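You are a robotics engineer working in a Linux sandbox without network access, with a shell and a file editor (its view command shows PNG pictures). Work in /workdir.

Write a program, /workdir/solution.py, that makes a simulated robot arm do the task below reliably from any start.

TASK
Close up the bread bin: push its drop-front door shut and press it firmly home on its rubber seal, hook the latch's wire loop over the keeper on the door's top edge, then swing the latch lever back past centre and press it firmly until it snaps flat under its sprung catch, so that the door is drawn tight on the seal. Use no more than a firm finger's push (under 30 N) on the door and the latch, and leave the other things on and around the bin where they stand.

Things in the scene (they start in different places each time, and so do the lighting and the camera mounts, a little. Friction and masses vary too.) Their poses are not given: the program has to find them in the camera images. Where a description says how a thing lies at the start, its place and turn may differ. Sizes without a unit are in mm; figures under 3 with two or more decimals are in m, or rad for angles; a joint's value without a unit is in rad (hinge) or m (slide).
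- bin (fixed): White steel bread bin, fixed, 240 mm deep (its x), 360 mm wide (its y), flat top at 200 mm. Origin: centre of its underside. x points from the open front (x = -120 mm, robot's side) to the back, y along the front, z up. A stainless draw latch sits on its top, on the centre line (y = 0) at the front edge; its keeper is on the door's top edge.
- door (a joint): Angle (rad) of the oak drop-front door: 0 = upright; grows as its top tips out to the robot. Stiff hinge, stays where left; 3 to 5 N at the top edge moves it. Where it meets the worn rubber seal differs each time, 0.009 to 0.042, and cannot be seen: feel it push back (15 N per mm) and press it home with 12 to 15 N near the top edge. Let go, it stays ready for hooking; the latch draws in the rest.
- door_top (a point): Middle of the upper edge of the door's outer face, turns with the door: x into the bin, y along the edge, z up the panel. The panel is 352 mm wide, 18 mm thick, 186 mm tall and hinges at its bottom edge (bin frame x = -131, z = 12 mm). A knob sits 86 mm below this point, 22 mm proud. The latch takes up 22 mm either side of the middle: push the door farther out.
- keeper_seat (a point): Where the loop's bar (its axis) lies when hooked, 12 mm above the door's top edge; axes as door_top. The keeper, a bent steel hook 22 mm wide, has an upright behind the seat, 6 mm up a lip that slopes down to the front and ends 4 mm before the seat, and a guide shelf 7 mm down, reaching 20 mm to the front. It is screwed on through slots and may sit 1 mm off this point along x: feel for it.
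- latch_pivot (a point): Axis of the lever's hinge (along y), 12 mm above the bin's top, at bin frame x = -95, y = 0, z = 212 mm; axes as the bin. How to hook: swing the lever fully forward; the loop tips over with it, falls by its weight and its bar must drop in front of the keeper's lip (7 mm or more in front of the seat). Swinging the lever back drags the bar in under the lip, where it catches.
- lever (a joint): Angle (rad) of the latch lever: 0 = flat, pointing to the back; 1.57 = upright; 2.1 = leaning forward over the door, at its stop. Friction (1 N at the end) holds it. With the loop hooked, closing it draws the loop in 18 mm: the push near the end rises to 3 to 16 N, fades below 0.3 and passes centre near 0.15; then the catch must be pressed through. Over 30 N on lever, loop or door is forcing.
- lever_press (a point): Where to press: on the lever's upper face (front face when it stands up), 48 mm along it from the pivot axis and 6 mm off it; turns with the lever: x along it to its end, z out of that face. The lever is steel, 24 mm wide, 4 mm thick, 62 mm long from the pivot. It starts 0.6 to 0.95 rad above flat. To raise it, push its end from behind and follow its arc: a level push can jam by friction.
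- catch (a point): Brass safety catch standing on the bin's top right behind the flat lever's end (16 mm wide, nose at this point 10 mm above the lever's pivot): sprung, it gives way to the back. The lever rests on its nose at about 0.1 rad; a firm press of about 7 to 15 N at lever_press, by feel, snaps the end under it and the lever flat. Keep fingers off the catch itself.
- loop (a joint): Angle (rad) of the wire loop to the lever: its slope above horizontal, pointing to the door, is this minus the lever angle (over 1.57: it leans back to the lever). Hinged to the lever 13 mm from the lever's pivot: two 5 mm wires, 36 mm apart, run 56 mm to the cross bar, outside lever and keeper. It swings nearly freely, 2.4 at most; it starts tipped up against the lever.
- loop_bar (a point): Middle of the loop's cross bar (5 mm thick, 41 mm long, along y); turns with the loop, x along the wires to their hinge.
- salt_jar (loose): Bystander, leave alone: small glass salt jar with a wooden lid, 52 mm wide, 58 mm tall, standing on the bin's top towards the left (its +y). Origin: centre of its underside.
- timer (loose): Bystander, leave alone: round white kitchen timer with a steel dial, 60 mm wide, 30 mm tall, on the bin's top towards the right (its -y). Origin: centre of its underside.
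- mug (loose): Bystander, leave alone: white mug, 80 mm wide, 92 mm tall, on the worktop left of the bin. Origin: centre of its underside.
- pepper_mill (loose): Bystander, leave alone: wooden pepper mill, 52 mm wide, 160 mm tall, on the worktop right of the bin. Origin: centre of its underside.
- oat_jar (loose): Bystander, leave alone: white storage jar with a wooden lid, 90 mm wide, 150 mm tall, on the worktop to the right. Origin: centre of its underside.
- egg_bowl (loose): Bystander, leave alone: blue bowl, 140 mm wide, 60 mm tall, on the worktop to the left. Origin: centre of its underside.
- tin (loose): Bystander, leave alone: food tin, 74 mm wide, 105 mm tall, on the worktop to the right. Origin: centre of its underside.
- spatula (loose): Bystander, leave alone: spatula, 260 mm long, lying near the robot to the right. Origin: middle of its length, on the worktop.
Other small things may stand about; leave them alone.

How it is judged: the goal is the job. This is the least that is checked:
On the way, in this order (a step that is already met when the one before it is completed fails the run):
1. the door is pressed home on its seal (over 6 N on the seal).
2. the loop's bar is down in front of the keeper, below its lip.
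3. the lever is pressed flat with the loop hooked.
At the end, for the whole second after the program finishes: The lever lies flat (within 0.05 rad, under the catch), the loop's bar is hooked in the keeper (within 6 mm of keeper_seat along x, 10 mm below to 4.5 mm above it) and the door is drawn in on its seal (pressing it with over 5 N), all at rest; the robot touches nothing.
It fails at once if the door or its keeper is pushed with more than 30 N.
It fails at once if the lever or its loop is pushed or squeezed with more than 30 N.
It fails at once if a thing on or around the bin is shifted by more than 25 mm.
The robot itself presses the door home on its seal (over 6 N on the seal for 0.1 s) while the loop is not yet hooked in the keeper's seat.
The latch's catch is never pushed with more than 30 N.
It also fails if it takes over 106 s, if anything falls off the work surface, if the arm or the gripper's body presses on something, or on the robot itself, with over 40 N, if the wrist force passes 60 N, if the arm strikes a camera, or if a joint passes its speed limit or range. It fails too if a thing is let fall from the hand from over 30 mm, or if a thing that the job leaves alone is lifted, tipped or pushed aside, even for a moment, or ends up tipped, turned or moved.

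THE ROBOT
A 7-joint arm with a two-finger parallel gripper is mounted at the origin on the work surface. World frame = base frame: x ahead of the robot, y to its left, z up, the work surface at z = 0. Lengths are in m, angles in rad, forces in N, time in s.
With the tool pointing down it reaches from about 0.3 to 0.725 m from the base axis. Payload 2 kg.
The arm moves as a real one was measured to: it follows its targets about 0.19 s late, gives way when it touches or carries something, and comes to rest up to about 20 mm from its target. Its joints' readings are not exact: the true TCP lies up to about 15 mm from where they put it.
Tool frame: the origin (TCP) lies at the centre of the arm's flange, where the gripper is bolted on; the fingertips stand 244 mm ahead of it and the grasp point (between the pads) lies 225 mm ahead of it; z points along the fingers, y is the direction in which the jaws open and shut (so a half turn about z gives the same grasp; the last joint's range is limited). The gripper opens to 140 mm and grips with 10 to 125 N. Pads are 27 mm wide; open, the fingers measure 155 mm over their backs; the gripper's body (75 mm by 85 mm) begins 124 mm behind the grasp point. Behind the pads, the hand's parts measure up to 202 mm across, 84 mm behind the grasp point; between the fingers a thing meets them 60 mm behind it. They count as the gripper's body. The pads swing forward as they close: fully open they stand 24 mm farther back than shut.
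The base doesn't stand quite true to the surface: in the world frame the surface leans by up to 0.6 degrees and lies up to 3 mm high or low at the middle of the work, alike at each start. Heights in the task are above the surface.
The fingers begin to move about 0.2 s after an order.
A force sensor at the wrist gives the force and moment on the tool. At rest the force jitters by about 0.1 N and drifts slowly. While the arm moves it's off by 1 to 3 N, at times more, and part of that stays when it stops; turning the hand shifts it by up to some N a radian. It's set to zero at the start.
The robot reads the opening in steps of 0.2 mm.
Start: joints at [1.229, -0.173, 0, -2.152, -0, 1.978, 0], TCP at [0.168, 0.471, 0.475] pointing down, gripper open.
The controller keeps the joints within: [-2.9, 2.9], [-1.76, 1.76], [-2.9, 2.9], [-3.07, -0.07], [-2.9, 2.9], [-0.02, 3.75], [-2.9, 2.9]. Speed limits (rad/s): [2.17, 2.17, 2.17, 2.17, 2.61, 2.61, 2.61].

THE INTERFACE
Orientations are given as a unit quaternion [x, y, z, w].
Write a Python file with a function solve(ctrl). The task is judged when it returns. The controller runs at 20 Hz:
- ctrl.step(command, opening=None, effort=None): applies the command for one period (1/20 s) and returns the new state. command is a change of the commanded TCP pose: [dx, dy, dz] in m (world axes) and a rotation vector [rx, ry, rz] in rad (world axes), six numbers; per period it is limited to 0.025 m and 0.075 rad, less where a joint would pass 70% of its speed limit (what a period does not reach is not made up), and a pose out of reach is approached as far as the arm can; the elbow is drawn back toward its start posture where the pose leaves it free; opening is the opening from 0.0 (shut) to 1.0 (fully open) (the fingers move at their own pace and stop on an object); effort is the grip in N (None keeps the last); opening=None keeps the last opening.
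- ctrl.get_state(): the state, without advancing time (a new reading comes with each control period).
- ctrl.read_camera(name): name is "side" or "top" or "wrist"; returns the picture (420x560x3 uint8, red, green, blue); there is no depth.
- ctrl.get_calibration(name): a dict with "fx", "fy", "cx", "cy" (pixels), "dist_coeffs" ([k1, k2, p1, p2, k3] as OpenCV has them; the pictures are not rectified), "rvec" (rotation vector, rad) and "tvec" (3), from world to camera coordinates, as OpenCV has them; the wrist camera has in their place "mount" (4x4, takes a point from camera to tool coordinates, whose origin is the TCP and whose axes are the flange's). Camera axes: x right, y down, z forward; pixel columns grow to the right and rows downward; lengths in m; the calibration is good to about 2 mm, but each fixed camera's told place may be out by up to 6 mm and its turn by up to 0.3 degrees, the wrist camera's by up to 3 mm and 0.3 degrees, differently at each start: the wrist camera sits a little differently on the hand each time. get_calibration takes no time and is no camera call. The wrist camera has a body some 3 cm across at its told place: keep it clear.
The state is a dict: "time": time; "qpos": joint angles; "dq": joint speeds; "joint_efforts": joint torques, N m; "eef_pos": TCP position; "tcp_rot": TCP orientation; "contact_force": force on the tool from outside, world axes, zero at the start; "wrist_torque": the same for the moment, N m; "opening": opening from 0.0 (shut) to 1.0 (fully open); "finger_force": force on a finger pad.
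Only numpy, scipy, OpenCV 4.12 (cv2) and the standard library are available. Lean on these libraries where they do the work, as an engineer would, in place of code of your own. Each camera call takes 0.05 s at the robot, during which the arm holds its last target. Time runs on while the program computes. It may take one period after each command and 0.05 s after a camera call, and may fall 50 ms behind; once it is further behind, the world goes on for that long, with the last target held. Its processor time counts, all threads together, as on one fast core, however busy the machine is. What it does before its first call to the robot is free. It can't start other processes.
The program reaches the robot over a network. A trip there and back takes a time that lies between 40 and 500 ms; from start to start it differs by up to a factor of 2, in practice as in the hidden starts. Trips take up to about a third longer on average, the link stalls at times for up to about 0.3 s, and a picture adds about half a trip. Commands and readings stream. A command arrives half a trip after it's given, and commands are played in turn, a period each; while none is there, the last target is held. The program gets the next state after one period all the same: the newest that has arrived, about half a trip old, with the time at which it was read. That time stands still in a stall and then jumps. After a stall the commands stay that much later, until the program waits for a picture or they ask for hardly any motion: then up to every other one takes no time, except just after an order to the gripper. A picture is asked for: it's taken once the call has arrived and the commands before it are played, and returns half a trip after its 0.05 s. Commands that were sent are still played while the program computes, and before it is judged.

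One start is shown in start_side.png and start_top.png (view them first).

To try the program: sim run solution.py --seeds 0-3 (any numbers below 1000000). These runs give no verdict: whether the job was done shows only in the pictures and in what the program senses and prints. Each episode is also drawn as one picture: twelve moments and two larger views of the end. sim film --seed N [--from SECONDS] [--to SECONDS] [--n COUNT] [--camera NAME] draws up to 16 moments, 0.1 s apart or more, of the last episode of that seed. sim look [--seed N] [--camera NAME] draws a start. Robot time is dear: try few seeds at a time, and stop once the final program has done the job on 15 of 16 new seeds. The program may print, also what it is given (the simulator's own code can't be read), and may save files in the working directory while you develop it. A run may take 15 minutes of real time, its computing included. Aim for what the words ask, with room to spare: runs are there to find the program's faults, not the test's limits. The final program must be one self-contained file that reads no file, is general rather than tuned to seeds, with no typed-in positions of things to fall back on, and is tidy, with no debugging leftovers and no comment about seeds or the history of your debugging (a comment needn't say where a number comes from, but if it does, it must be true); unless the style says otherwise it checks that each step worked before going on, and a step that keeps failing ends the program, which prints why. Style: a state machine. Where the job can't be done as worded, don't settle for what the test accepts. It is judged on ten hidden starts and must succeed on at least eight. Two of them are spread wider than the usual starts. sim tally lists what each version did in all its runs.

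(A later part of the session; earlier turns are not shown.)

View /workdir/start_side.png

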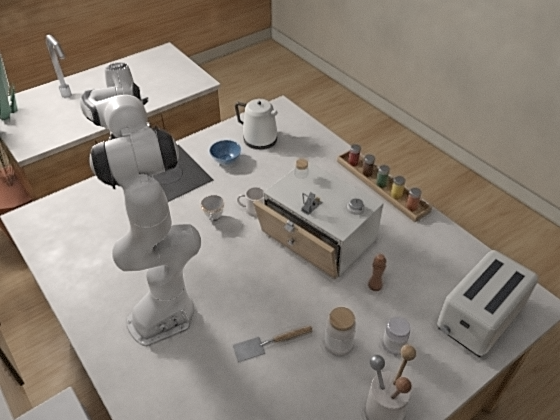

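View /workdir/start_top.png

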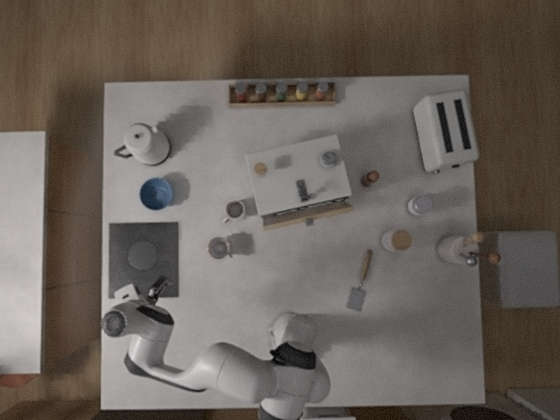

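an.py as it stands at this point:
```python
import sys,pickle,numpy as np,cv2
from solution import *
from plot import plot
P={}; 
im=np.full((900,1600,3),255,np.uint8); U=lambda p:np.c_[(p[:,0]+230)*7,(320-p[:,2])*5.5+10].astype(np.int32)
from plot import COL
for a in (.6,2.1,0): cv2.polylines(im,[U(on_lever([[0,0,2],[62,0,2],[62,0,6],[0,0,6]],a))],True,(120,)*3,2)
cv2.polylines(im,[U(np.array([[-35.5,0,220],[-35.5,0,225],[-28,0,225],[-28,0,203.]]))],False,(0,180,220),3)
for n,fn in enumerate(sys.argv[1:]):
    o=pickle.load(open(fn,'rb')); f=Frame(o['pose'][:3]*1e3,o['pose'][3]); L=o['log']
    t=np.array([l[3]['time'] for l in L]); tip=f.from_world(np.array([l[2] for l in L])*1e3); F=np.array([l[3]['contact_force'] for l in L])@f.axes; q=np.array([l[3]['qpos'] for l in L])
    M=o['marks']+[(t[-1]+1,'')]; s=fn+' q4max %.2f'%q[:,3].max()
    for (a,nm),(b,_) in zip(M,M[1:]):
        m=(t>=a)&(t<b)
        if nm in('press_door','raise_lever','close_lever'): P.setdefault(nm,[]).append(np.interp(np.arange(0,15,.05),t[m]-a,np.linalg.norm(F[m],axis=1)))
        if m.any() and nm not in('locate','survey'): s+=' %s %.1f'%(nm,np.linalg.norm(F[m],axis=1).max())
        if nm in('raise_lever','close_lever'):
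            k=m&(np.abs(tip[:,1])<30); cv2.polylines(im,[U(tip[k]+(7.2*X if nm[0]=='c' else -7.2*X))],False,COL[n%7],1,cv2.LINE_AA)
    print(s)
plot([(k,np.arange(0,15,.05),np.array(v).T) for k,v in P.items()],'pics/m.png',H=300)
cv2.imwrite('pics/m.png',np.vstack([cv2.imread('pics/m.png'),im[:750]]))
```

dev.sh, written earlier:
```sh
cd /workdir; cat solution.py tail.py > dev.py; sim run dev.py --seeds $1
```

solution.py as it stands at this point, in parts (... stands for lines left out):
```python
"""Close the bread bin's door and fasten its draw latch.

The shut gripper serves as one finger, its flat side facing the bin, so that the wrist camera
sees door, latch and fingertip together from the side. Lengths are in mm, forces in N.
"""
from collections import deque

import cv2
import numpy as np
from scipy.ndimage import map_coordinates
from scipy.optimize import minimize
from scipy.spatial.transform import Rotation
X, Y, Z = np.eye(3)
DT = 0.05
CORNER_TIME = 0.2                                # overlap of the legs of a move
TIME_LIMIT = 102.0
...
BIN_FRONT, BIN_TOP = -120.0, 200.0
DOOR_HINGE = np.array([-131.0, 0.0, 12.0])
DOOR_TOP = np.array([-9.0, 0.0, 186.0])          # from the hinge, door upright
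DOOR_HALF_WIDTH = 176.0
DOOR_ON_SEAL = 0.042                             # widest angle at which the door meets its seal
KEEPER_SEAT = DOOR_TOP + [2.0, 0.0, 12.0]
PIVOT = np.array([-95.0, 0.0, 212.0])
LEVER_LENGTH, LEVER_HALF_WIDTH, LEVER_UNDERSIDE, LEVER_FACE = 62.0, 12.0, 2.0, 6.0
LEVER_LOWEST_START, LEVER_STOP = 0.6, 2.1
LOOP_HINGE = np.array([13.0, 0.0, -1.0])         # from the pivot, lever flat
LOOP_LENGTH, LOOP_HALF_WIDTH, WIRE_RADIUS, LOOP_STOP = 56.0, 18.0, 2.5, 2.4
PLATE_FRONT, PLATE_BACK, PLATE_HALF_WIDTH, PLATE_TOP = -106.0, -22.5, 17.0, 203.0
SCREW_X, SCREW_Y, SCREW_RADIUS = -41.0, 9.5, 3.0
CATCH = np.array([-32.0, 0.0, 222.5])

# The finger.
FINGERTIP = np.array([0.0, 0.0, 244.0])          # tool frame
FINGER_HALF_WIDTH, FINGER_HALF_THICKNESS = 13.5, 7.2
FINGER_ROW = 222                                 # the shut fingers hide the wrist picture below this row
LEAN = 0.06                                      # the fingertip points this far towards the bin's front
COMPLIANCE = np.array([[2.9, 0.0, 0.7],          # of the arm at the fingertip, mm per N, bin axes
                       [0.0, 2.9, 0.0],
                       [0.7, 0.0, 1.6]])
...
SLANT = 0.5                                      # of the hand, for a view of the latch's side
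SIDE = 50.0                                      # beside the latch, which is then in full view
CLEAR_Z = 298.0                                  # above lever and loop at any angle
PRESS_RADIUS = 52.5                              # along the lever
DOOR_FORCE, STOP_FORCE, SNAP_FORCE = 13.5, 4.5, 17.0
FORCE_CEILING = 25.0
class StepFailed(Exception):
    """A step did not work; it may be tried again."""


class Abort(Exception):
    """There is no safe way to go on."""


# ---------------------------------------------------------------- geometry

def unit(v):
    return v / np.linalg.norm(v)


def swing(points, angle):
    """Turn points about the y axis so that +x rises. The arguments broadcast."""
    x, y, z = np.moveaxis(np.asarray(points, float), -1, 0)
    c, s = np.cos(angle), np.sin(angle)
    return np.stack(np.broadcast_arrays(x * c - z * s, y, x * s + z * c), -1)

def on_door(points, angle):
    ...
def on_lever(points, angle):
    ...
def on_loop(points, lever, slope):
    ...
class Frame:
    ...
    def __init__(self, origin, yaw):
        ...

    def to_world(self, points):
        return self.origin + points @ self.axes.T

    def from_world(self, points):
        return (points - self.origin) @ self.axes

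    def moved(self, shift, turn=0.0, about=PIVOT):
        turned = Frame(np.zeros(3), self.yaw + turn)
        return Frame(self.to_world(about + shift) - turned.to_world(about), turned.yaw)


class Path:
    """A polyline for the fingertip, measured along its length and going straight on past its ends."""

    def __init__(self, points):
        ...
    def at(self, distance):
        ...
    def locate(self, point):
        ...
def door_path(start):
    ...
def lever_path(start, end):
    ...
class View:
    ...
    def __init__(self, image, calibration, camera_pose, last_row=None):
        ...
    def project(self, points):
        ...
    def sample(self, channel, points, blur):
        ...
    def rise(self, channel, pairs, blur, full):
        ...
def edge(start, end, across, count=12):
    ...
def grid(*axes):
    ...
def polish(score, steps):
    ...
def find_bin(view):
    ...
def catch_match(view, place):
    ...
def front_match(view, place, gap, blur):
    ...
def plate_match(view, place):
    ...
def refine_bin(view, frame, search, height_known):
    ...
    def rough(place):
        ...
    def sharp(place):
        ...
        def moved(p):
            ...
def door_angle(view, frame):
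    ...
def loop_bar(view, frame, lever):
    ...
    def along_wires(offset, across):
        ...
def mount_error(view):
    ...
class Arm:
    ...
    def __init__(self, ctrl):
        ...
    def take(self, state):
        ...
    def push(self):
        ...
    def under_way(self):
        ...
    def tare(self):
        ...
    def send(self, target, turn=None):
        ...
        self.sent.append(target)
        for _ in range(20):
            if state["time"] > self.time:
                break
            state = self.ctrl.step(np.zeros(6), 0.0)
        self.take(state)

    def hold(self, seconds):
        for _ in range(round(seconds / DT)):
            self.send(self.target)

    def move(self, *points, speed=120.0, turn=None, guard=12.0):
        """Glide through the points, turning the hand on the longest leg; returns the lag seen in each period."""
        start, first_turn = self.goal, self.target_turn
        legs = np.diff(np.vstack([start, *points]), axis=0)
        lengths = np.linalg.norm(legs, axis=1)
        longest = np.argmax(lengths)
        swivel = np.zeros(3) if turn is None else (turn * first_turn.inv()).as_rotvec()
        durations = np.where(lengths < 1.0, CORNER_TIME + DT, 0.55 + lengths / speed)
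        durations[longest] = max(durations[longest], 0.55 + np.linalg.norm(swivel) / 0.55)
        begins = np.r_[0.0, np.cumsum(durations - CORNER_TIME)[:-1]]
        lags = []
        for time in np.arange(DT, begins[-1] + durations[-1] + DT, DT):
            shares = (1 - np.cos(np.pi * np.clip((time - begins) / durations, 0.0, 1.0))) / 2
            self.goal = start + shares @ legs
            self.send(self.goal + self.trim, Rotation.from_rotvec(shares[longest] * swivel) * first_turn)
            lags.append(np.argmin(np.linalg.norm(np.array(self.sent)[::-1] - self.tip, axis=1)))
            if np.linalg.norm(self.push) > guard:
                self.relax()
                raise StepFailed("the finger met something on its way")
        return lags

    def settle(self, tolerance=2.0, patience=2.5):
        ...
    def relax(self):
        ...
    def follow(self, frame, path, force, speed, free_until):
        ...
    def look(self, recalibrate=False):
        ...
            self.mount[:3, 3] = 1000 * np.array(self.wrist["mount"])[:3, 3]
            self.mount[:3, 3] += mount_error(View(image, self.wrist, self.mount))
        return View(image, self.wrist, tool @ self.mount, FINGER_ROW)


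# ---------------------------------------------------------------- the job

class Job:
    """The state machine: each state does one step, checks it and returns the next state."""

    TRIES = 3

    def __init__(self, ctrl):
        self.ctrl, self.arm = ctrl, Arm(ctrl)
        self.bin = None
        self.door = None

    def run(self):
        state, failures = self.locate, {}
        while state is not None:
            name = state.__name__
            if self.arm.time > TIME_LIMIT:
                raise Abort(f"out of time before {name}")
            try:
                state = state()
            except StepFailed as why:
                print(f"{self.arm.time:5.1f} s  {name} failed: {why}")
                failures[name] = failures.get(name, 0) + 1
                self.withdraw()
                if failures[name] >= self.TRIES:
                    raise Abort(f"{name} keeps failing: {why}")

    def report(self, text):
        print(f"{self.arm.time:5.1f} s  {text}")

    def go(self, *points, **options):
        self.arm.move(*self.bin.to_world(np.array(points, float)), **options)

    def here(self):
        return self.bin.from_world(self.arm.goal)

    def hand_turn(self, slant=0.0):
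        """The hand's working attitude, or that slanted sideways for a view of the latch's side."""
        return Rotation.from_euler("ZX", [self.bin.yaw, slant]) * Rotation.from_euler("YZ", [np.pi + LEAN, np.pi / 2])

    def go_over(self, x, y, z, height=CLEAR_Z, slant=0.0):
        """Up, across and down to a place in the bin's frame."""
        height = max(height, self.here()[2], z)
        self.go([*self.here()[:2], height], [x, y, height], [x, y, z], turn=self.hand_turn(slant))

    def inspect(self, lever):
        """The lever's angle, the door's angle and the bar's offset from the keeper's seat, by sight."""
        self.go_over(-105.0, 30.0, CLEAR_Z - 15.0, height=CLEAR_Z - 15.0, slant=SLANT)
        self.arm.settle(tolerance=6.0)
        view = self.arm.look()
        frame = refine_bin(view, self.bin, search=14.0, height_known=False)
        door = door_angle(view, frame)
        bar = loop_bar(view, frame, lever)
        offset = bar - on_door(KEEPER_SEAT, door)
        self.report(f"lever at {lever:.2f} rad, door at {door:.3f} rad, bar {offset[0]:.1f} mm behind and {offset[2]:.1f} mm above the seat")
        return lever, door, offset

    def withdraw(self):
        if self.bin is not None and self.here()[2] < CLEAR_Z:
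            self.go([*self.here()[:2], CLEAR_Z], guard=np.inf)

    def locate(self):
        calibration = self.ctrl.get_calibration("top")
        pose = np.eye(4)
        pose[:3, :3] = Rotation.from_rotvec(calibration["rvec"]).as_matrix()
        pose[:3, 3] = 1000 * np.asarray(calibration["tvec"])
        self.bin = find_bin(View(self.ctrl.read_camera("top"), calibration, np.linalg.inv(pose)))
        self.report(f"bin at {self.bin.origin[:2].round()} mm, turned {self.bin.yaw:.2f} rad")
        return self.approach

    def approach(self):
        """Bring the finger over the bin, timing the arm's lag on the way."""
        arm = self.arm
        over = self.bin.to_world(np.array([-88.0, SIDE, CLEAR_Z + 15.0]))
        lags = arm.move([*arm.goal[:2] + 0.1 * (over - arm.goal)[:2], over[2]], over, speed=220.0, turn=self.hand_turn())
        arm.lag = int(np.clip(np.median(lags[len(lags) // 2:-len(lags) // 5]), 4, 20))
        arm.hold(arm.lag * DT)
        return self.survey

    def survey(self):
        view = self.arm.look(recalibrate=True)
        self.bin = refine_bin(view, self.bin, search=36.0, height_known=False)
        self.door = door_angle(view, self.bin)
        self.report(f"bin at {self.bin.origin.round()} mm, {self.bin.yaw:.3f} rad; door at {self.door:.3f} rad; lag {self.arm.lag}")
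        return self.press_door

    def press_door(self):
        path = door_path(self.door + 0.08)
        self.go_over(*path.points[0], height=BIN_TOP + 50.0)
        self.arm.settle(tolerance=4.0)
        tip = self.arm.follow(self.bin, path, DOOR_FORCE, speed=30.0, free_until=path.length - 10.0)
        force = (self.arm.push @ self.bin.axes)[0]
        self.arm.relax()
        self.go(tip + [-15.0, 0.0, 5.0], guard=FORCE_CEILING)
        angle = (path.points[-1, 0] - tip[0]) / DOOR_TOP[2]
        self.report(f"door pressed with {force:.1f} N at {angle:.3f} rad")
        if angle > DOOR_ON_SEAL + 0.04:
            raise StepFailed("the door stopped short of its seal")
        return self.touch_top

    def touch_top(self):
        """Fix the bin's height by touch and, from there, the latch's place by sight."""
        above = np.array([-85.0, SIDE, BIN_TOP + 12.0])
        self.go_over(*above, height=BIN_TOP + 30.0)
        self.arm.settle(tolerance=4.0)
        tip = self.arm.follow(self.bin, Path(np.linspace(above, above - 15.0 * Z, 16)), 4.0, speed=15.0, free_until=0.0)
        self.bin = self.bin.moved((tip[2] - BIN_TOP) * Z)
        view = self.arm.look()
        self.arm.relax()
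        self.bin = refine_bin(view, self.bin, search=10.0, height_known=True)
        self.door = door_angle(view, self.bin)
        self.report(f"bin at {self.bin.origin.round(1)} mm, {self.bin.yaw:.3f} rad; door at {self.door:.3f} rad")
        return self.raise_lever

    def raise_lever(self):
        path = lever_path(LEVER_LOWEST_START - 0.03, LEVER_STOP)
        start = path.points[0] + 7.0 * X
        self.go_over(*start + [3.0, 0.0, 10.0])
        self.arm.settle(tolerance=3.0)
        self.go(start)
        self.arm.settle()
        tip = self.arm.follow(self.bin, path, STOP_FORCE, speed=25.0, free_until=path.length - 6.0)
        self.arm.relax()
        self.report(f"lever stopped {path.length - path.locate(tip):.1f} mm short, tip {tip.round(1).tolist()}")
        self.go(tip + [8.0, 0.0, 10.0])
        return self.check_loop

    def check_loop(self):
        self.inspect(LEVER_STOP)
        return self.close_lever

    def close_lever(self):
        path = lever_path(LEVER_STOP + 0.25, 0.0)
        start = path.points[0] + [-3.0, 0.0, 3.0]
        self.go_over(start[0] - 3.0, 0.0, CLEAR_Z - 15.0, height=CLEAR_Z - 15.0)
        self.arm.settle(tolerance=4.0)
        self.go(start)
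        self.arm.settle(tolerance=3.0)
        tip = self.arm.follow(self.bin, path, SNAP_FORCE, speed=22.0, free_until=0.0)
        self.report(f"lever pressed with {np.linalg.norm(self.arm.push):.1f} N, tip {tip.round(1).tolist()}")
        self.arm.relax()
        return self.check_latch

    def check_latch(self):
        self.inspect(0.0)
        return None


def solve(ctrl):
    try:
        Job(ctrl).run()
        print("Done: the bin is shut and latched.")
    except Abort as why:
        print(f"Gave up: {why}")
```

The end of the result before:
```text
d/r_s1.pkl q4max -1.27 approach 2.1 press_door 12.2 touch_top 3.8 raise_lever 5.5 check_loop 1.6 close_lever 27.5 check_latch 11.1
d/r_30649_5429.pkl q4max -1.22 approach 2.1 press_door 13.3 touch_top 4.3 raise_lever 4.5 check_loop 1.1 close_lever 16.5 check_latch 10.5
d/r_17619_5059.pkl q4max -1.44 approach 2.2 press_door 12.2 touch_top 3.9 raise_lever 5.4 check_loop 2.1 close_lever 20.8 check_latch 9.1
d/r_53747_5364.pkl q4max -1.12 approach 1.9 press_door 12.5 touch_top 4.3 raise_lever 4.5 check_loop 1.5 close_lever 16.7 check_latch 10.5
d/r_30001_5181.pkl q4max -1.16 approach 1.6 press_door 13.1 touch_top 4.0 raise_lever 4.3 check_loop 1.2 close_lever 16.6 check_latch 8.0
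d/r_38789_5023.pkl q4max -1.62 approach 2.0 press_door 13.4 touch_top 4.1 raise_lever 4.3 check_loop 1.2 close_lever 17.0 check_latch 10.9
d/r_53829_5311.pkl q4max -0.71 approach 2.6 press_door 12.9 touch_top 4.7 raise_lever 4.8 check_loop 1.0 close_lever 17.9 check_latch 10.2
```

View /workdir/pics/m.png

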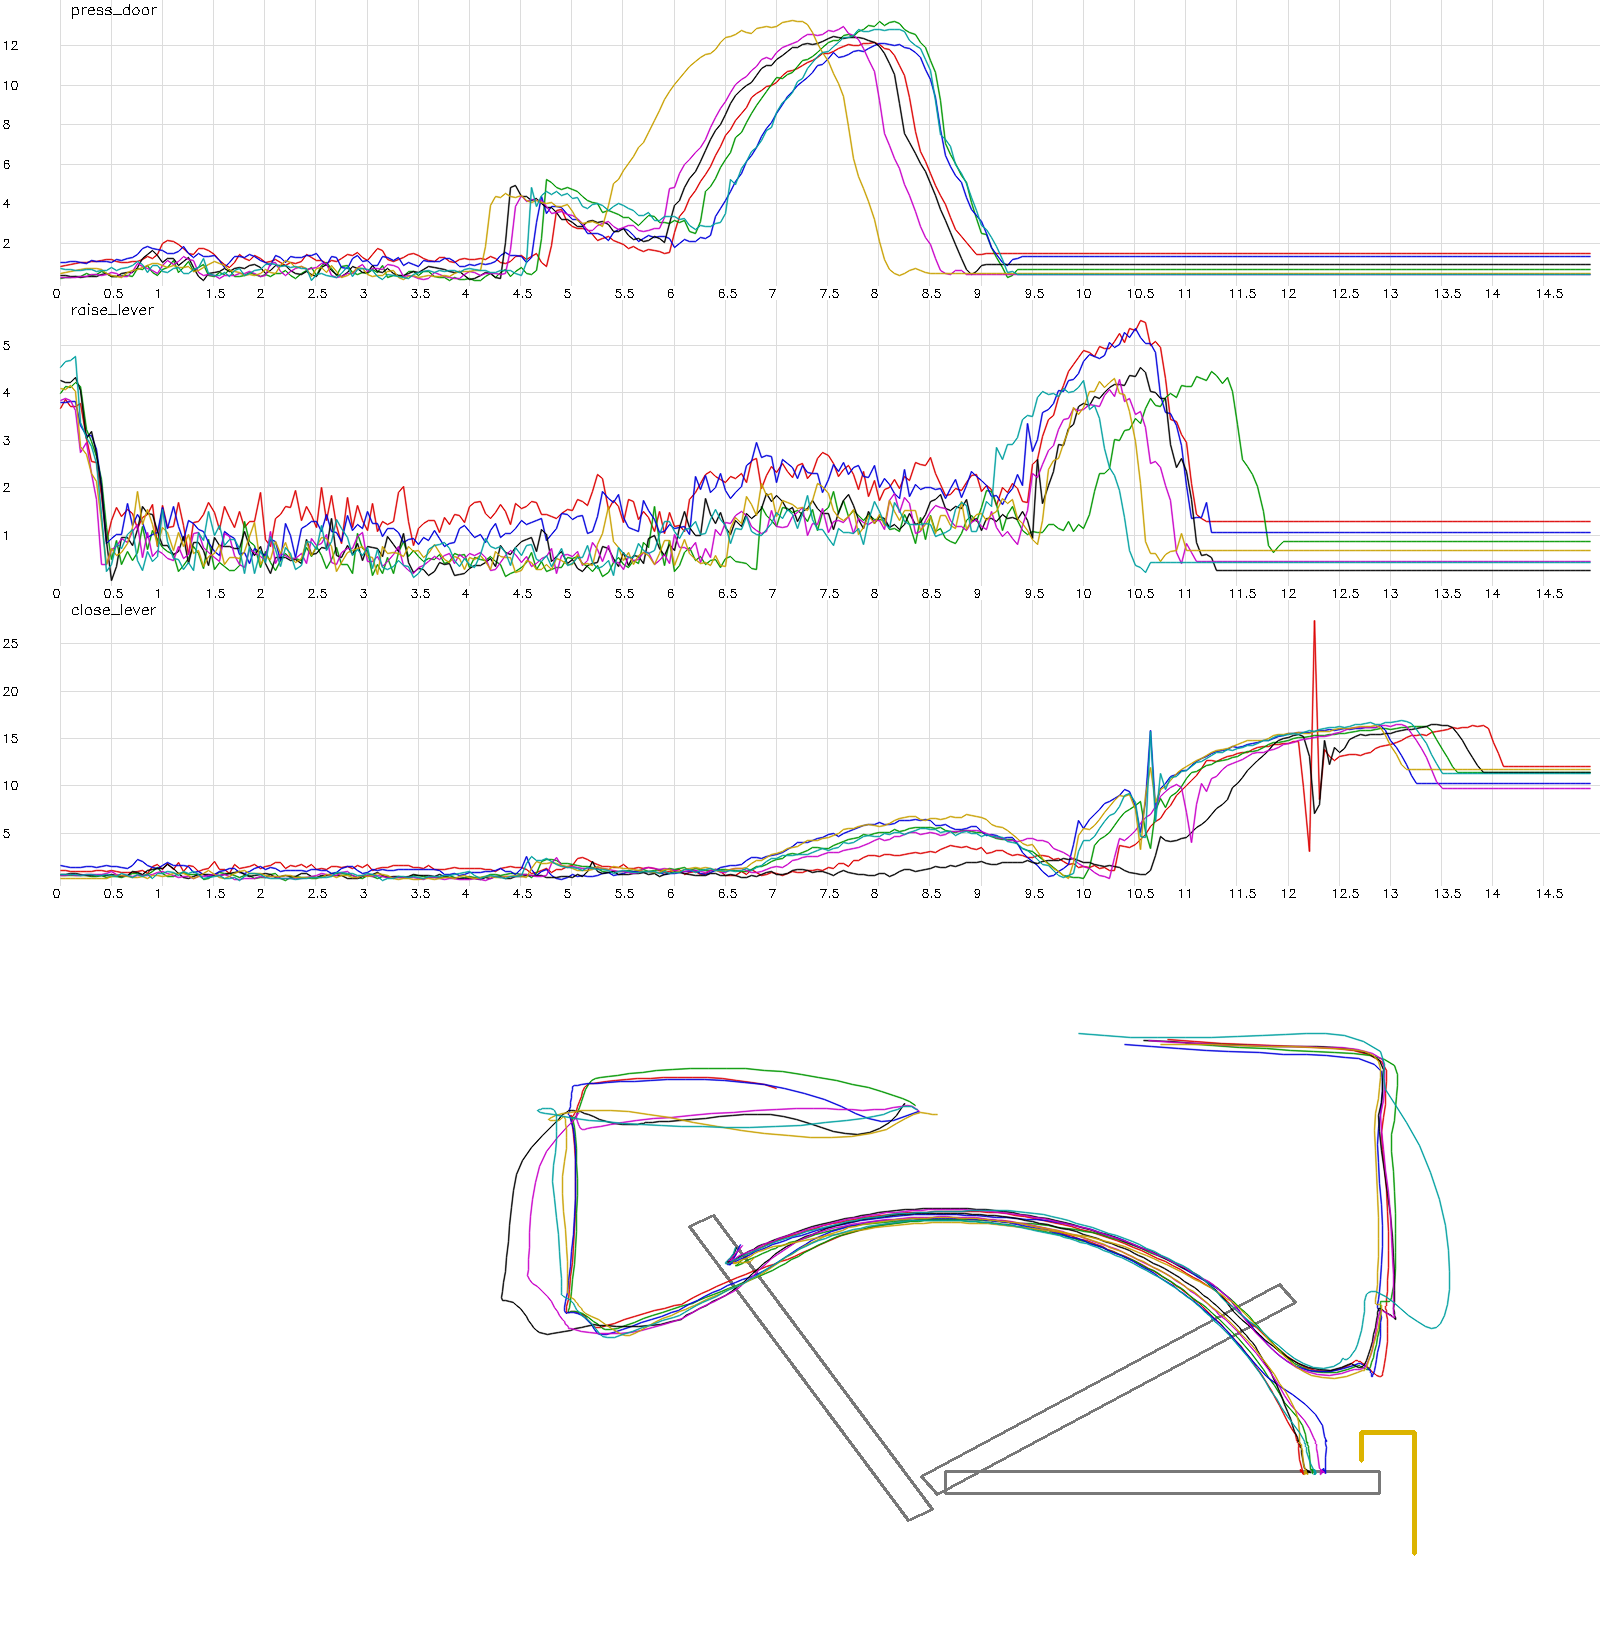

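```bash
cd /workdir; python3 - <<'E'
s=open('solution.py').read()
# constants
a=s.index('# The finger.'); b=s.index('# ---------------------------------------------------------------- geometry')
s=s[:a]+'''# The finger and the arm.
FINGERTIP = np.array([0.0, 0.0, 244.0])          # tool frame
FINGER_HALF_WIDTH, FINGER_HALF_THICKNESS = 13.5, 7.2
FINGER_ROW = 222                                 # the shut fingers hide the wrist picture below this row
LEAN = 0.06                                      # rad to the bin's front, so that the tip's rear edge presses
SLANT = 0.5                                      # rad sideways, for a view of the latch's side
REACH = 695.0                                    # of the flange, with the elbow still well bent
COMPLIANCE = np.array([[2.9, 0.0, 0.7],          # at the fingertip, mm per N, bin axes
                       [0.0, 2.9, 0.0],
                       [0.7, 0.0, 1.6]])

# Where and how hard the fingertip works.
SIDE = 50.0                                      # beside the latch, which is then in full view
CLEAR_Z = 298.0                                  # above lever and loop at any angle
PRESS_RADIUS = 51.5                              # along the lever
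DOOR_FORCE, TOUCH_FORCE, STOP_FORCE, SNAP_FORCE = 14.0, 4.0, 4.5, 18.0
JAM_FORCE = 8.0                                  # needed before a push counts as blocked part way
BUMP_FORCE = 10.0                                # ends a move that should touch nothing
FORCE_CEILING = 25.0                             # ends a push


class StepFailed(Exception):
    """A step did not work. It is tried again, or the job resumes at an earlier state."""

    def __init__(self, why, resume=None):
        super().__init__(why)
        self.resume = resume


class Abort(Exception):
    """There is no safe way to go on."""


'''+s[b:]
s=s.replace('''def unit(v):
    return v / np.linalg.norm(v)


''','')
s=s.replace('''    def moved(self, shift, turn=0.0, about=PIVOT):
        turned = Frame(np.zeros(3), self.yaw + turn)
        return Frame(self.to_world(about + shift) - turned.to_world(about), turned.yaw)''','''    def moved(self, shift, turn=0.0):
        """This frame shifted along its own axes and turned about the latch."""
        turned = Frame(np.zeros(3), self.yaw + turn)
        return Frame(self.to_world(PIVOT + shift) - turned.to_world(PIVOT), turned.yaw)''')
s=s.replace('LEVER_LENGTH, LEVER_HALF_WIDTH, LEVER_UNDERSIDE, LEVER_FACE = 62.0, 12.0, 2.0, 6.0','LEVER_LENGTH, LEVER_UNDERSIDE, LEVER_FACE = 62.0, 2.0, 6.0')
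s=s.replace('WIRE_RADIUS, LOOP_STOP = 56.0, 18.0, 2.5, 2.4','WIRE_RADIUS = 56.0, 18.0, 2.5')
a=s.index('    def move(self'); b=s.index('    def look(')
s=s[:a]+'''    def drift_to_goal(self, turn=None):
        """One period of a move that should touch nothing."""
        self.send(self.goal + self.trim, turn)
        if np.linalg.norm(self.push) > BUMP_FORCE:
            self.relax()
            raise StepFailed("the finger met something on its way")

    def move(self, *points, speed=120.0, turn=None):
        """Glide through the points, turning the hand on the longest leg; returns the lag seen in each period."""
        start, first_turn = self.goal, self.target_turn
        legs = np.diff(np.vstack([start, *points]), axis=0)
        lengths = np.linalg.norm(legs, axis=1)
        longest = np.argmax(lengths)
        swivel = np.zeros(3) if turn is None else (turn * first_turn.inv()).as_rotvec()
        durations = np.where(lengths < 1.0, CORNER_TIME + DT, 0.55 + lengths / speed)
        durations[longest] = max(durations[longest], 0.55 + np.linalg.norm(swivel) / 0.55)
        begins = np.r_[0.0, np.cumsum(durations - CORNER_TIME)[:-1]]
        lags = []
        for time in np.arange(DT, begins[-1] + durations[-1] + DT, DT):
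            shares = (1 - np.cos(np.pi * np.clip((time - begins) / durations, 0.0, 1.0))) / 2
            self.goal = start + shares @ legs
            self.drift_to_goal(Rotation.from_rotvec(shares[longest] * swivel) * first_turn)
            lags.append(np.argmin(np.linalg.norm(np.array(self.sent)[::-1] - self.tip, axis=1)))
        return lags

    def settle(self, tolerance):
        """Trim the target until the fingertip is at the goal."""
        for period in range(self.lag + 50):
            if period >= self.lag and np.abs(self.goal - self.tip).max() < tolerance:
                return
            self.trim = self.trim + 4.0 * DT * (self.goal - self.tip - self.under_way)
            self.drift_to_goal()
        if np.abs(self.goal - self.tip).max() > tolerance + 3.0:
            raise StepFailed("the fingertip does not reach its place")

    def relax(self):
        """Bring the target back to the fingertip, which takes the load off."""
        self.goal = self.tip
        way = self.goal + self.trim - self.target
        for target in np.linspace(self.target, self.target + way, 2 + int(np.linalg.norm(way) / 3.0))[1:]:
            self.send(target)
        self.catch_up()

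    def follow(self, frame, path, force, speed, free_until=-np.inf):
        """Push along a path (given in the frame) until it is blocked with `force`; returns where that was.

        Along the path the arm acts as a spring that is wound up slowly enough not to overshoot;
        across it, the target is trimmed to keep the fingertip on the path and free of side load.
        The speed is kept up while the push is light and the fingertip is short of `free_until`.
        """
        self.tare()
        travel = path.locate(frame.from_world(self.goal))
        travels = deque([travel] * (self.lag + 1), maxlen=self.lag + 1)
        places = deque(maxlen=8)
        wound, trim = 0.0, self.trim @ frame.axes
        while True:
            tip, push = frame.from_world(self.tip), self.push @ frame.axes
            places.append(path.locate(tip))
            point, tangent = path.at(places[-1])
            load, give = push @ tangent, tangent @ COMPLIANCE @ tangent
            wanted = max(force, JAM_FORCE) if places[-1] < free_until else force
            if load > wanted - 0.7 and len(places) == places.maxlen and np.ptp(places) < 0.6:
                return tip
            if np.linalg.norm(push) > FORCE_CEILING or self.time > TIME_LIMIT:
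                self.relax()
                raise StepFailed(f"the push was broken off at {np.linalg.norm(push):.0f} N")
            if places[-1] > path.length + 12.0 or wound > give * wanted + 40.0:
                self.relax()
                raise StepFailed("the finger found nothing to push against")

            pending = travel - travels[0]
            rate = np.clip(2.5 * ((wanted - load) * give - pending), -speed, speed)
            if places[-1] + pending < free_until and load < min(force, JAM_FORCE):
                rate = speed
            travel += rate * DT
            wound += 0.15 * (travels[0] - places[-1] - wound)
            travels.append(travel)
            error = point - tip - 1.5 * (push - load * tangent)
            trim += np.clip(error, -8.0, 8.0) * 0.6 / (self.lag + 3)
            aim, heading = path.at(travel - wound)
            bend = COMPLIANCE @ heading
            self.send(frame.to_world(aim + trim + wound * bend / (bend @ heading)))

'''+s[b:]
s=s.replace('drift_to_goal','send_goal')
s=s.replace('''    def hold(self, seconds):
        for _ in range(round(seconds / DT)):
            self.send(self.target)''','''    def catch_up(self):
        """Hold until the readings show the last command."""
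        for _ in range(self.lag):
            self.send(self.target)''')
a=s.index('class Job:'); b=s.index('def solve')
s=s[:a]+'''class Job:
    """The state machine: each state does one step, checks it and returns the next state."""

    TRIES = 3

    def __init__(self, ctrl):
        self.ctrl, self.arm = ctrl, Arm(ctrl)
        self.bin = None
        self.door = None
        self.failures = Counter()

    def run(self):
        state = self.locate
        while state is not None:
            name = state.__name__
            if self.arm.time > TIME_LIMIT:
                raise Abort(f"out of time before {name}")
            try:
                state = state()
            except StepFailed as failure:
                self.report(f"{name} failed: {failure}")
                self.failures[name] += 1
                self.withdraw()
                if self.failures[name] >= self.TRIES:
                    raise Abort(f"{name} keeps failing: {failure}") from None
                state = failure.resume or state

    def report(self, text):
        print(f"{self.arm.time:5.1f} s  {text}")

    # Moves, in the bin's frame.

    def here(self):
        return self.bin.from_world(self.arm.goal)

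    def go(self, *points, turn=None):
        self.arm.move(*self.bin.to_world(np.array(points, float)), turn=turn)

    def hand_turn(self, place, slant=0.0):
        """The hand's attitude for work at a place; where that is far off it points away to save reach."""
        spare = REACH - np.linalg.norm(self.bin.to_world(np.array(place))[:2])
        lean = np.clip(spare / FINGERTIP[2], -0.3, LEAN)
        return (Rotation.from_euler("ZX", [self.bin.yaw, slant])
                * Rotation.from_euler("YZ", [np.pi + lean, np.pi / 2]))

    def go_over(self, place, tolerance, height=CLEAR_Z, slant=0.0):
        """Up, across and down to a place."""
        height = max(height, self.here()[2], place[2])
        self.go([*self.here()[:2], height], [*place[:2], height], place, turn=self.hand_turn(place, slant))
        self.arm.settle(tolerance)

    def withdraw(self):
        if self.bin is not None and self.here()[2] < CLEAR_Z:
            try:
                self.go([*self.here()[:2], CLEAR_Z])
            except StepFailed as failure:
                raise Abort(f"cannot withdraw: {failure}") from None

    def inspect(self, lever, attempt):
        """The bar's offset from the keeper's seat, by sight. Each attempt looks from a new place."""
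        self.go_over([-105.0 - 10.0 * attempt, 35.0, CLEAR_Z], 6.0, slant=SLANT - 0.07 * attempt)
        view = self.arm.look()
        frame = refine_bin(view, self.bin, search=14.0, height_known=False)
        self.door = door_angle(view, frame)
        behind, _, above = loop_bar(view, frame, lever) - on_door(KEEPER_SEAT, self.door)
        self.report(f"door at {self.door:.3f} rad, bar at x {behind:+.1f}, z {above:+.1f} mm from the keeper's seat")
        return behind, above

    # States.

    def locate(self):
        """Find the bin in the overhead picture."""
        calibration = self.ctrl.get_calibration("top")
        pose = np.eye(4)
        pose[:3, :3] = Rotation.from_rotvec(calibration["rvec"]).as_matrix()
        pose[:3, 3] = 1000 * np.asarray(calibration["tvec"])
        self.bin = find_bin(View(self.ctrl.read_camera("top"), calibration, np.linalg.inv(pose)))
        return self.approach

    def approach(self):
        """Bring the finger over the bin, timing the arm's lag on the way."""
        arm = self.arm
        over = self.bin.to_world(SURVEY_PLACE)
        lift = np.r_[(0.9 * arm.goal + 0.1 * over)[:2], over[2]]
        lags = arm.move(lift, over, speed=220.0, turn=self.hand_turn(SURVEY_PLACE))
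        arm.lag = int(np.clip(np.median(lags[len(lags) // 2:-len(lags) // 5]), 4, 20))
        if arm.opening > 0.05:
            raise StepFailed("the gripper did not shut")
        return self.survey

    def survey(self):
        """Measure the bin's place and the door's angle with the wrist camera."""
        attempt = self.failures["survey"]
        self.go_over(SURVEY_PLACE + attempt * np.array([5.0, -12.0, 15.0]), 6.0)
        view = self.arm.look(recalibrate=True)
        self.bin = refine_bin(view, self.bin, search=36.0, height_known=False)
        self.door = door_angle(view, self.bin)
        self.report(f"bin at {self.bin.origin[:2].round()} mm, {self.bin.yaw:.2f} rad; door at {self.door:.3f} rad")
        return self.press_door

    def press_door(self):
        """Push the door shut beside the latch and press it home on its seal."""
        path = door_path(self.door + 0.08)
        self.go_over(path.points[0], 4.0)
        tip = self.arm.follow(self.bin, path, DOOR_FORCE, speed=30.0, free_until=path.length - 10.0)
        force = np.linalg.norm(self.arm.push)
        self.arm.relax()
        self.go(tip + [-15.0, 0.0, 5.0])
        angle = (path.points[-1, 0] - tip[0]) / DOOR_TOP[2]
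        if angle > DOOR_ON_SEAL + 0.04:
            raise StepFailed(f"the door stopped at {angle:.2f} rad, short of its seal", self.survey)
        self.report(f"door pressed home with {force:.1f} N")
        return self.touch_top

    def touch_top(self):
        """Fix the bin's height by touch and, from there, the latch's place by sight."""
        spot = np.array([-85.0, SIDE, BIN_TOP])
        path = Path(np.linspace(spot + 15.0 * Z, spot, 16))
        self.go_over(path.points[0], 4.0, height=BIN_TOP + 30.0)
        tip = self.arm.follow(self.bin, path, TOUCH_FORCE, speed=15.0)
        view = self.arm.look()
        self.arm.relax()
        if abs(tip[2] - BIN_TOP) > 10.0:
            raise StepFailed("the bin's top is not where it was seen", self.survey)
        self.bin = refine_bin(view, self.bin.moved((tip[2] - BIN_TOP) * Z), search=10.0, height_known=True)
        self.door = door_angle(view, self.bin)
        if self.door > DOOR_ON_SEAL + 0.025:
            raise StepFailed(f"the door stands open at {self.door:.2f} rad", self.survey)
        self.report(f"door rests at {self.door:.3f} rad")
        return self.raise_lever

    def raise_lever(self):
        """Swing the lever forward to its stop, from behind the lowest place where its end can be."""
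        path = lever_path(LEVER_LOWEST_START - 0.03, LEVER_STOP)
        start = path.points[0] + 7.0 * X
        self.go_over(start + [3.0, 0.0, 10.0], 3.0)
        self.go(start)
        self.arm.settle(2.0)
        tip = self.arm.follow(self.bin, path, STOP_FORCE, speed=25.0, free_until=path.length - 6.0)
        self.arm.relax()
        self.go(tip + [8.0, 0.0, 10.0])
        short = path.length - path.locate(tip)
        if short > 3.0:
            raise StepFailed(f"the lever stuck {short:.0f} mm short of its stop")
        self.report("lever at its forward stop")
        return self.check_loop

    def check_loop(self):
        """The bar must have dropped in front of the keeper's lip."""
        behind, above = self.inspect(LEVER_STOP, self.failures["check_loop"])
        if behind > -4.0 or above > 4.0:
            raise StepFailed("the loop's bar is not down in front of the keeper",
                             self.survey if self.failures["check_loop"] else None)
        return self.close_lever

    def close_lever(self):
        """Swing the lever back past centre and press it through its catch, harder on each attempt."""
        path = lever_path(LEVER_STOP + 0.25, 0.0)
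        start = path.points[0] + [-3.0, 0.0, 3.0]
        self.go_over([start[0] - 3.0, 0.0, start[2] + 35.0], 4.0)
        self.go(start)
        self.arm.settle(3.0)
        tip = self.arm.follow(self.bin, path, SNAP_FORCE + 2.0 * self.failures["close_lever"], speed=22.0)
        force = np.linalg.norm(self.arm.push)
        self.arm.relax()
        angle = (tip[2] - path.points[-1, 2]) / PRESS_RADIUS
        if angle > 0.03:
            raise StepFailed(f"the lever stopped at {angle:.2f} rad, above its catch")
        self.report(f"lever pressed flat ({angle:+.3f} rad) with {force:.1f} N")
        return self.check_latch

    def check_latch(self):
        """The bar must lie in the keeper's seat, with the door drawn in."""
        behind, above = self.inspect(0.0, self.failures["check_latch"])
        if abs(behind) > 5.0 or above > 4.0:
            raise StepFailed("the lever is under its catch, but the bar is not in the keeper's seat")
        return None


'''+s[b:]
s=s.replace('from collections import deque','from collections import Counter, deque')
s=s.replace('PRESS_RADIUS = 51.5','SURVEY_PLACE = np.array([-88.0, SIDE, 313.0])    # the camera sees latch and door, and the fingertip against white\nPRESS_RADIUS = 51.5')
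open('solution.py','w').write(s)
E
mkdir -p d/old; mv d/r_* d/old/; bash dev.sh 9,18,22; python3 an.py $(ls -tr d/r_*)
```

View /workdir/pics/m.png

```text
seed 9: ran (56.95 s, 0.62 s of it while the program computed)
  peaks (forces smoothed over 0.04 s; joint_speed as a share of its limit): {'wrist_N': 17.59, 'joint_speed': 0.51}
  printed:
      6.2 s  bin at [719. -37.] mm, 0.14 rad; door at 0.261 rad
     16.0 s  door pressed home with 13.4 N
     23.3 s  door rests at 0.041 rad
     34.5 s  lever at its forward stop
     37.8 s  door at 0.035 rad, bar at x -7.8, z -6.7 mm from the keeper's seat
     51.9 s  lever pressed flat (-0.012 rad) with 17.9 N
     55.4 s  door at 0.009 rad, bar at x +2.0, z -4.0 mm from the keeper's seat
    DONE
    d/r_58710_5540.pkl
seed 18: ran (58.84 s, 0.62 s of it while the program computed)
  peaks (forces smoothed over 0.04 s; joint_speed as a share of its limit): {'wrist_N': 17.19, 'joint_speed': 0.3}
  printed:
      5.9 s  bin at [717.  83.] mm, -0.28 rad; door at 0.297 rad
     16.2 s  door pressed home with 13.3 N
     24.0 s  door rests at 0.025 rad
     35.5 s  lever at its forward stop
     38.9 s  door at 0.023 rad, bar at x -9.9, z -7.4 mm from the keeper's seat
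     53.6 s  lever pressed flat (-0.014 rad) with 17.3 N
     57.3 s  door at 0.006 rad, bar at x +1.7, z -6.2 mm from the keeper's seat
    DONE
    d/r_53829_5727.pkl
seed 22: ran (54.69 s, 0.62 s of it while the program computed)
  peaks (forces smoothed over 0.04 s; joint_speed as a share of its limit): {'wrist_N': 17.7, 'joint_speed': 0.3}
  printed:
      5.8 s  bin at [720.  39.] mm, 0.07 rad; door at 0.208 rad
     14.8 s  door pressed home with 13.4 N
     21.6 s  door rests at 0.035 rad
     32.6 s  lever at its forward stop
     35.8 s  door at 0.033 rad, bar at x -8.2, z -6.7 mm from the keeper's seat
     49.6 s  lever pressed flat (-0.012 rad) with 17.8 N
     53.2 s  door at 0.014 rad, bar at x +3.2, z -5.6 mm from the keeper's seat
    DONE
    d/r_65615_5315.pkl
seed 9 drawn, picture: /workdir/pics/film_16_9.png
seed 18 drawn, picture: /workdir/pics/film_16_18.png
seed 22 drawn, picture: /workdir/pics/film_16_22.png
3 run
d/r_65615_5315.pkl q4max -0.97 approach 1.8 press_door 13.5 touch_top 4.5 raise_lever 4.5 check_loop 1.2 close_lever 18.1 check_latch 2.4
d/r_58710_5540.pkl q4max -0.55 approach 2.1 press_door 13.9 touch_top 4.0 raise_lever 3.6 check_loop 1.1 close_lever 17.5 check_latch 2.1
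d/r_53829_5727.pkl q4max -1.08 approach 2.7 press_door 13.5 touch_top 4.4 raise_lever 4.2 check_loop 1.2 close_lever 17.9 check_latch 2.6
```

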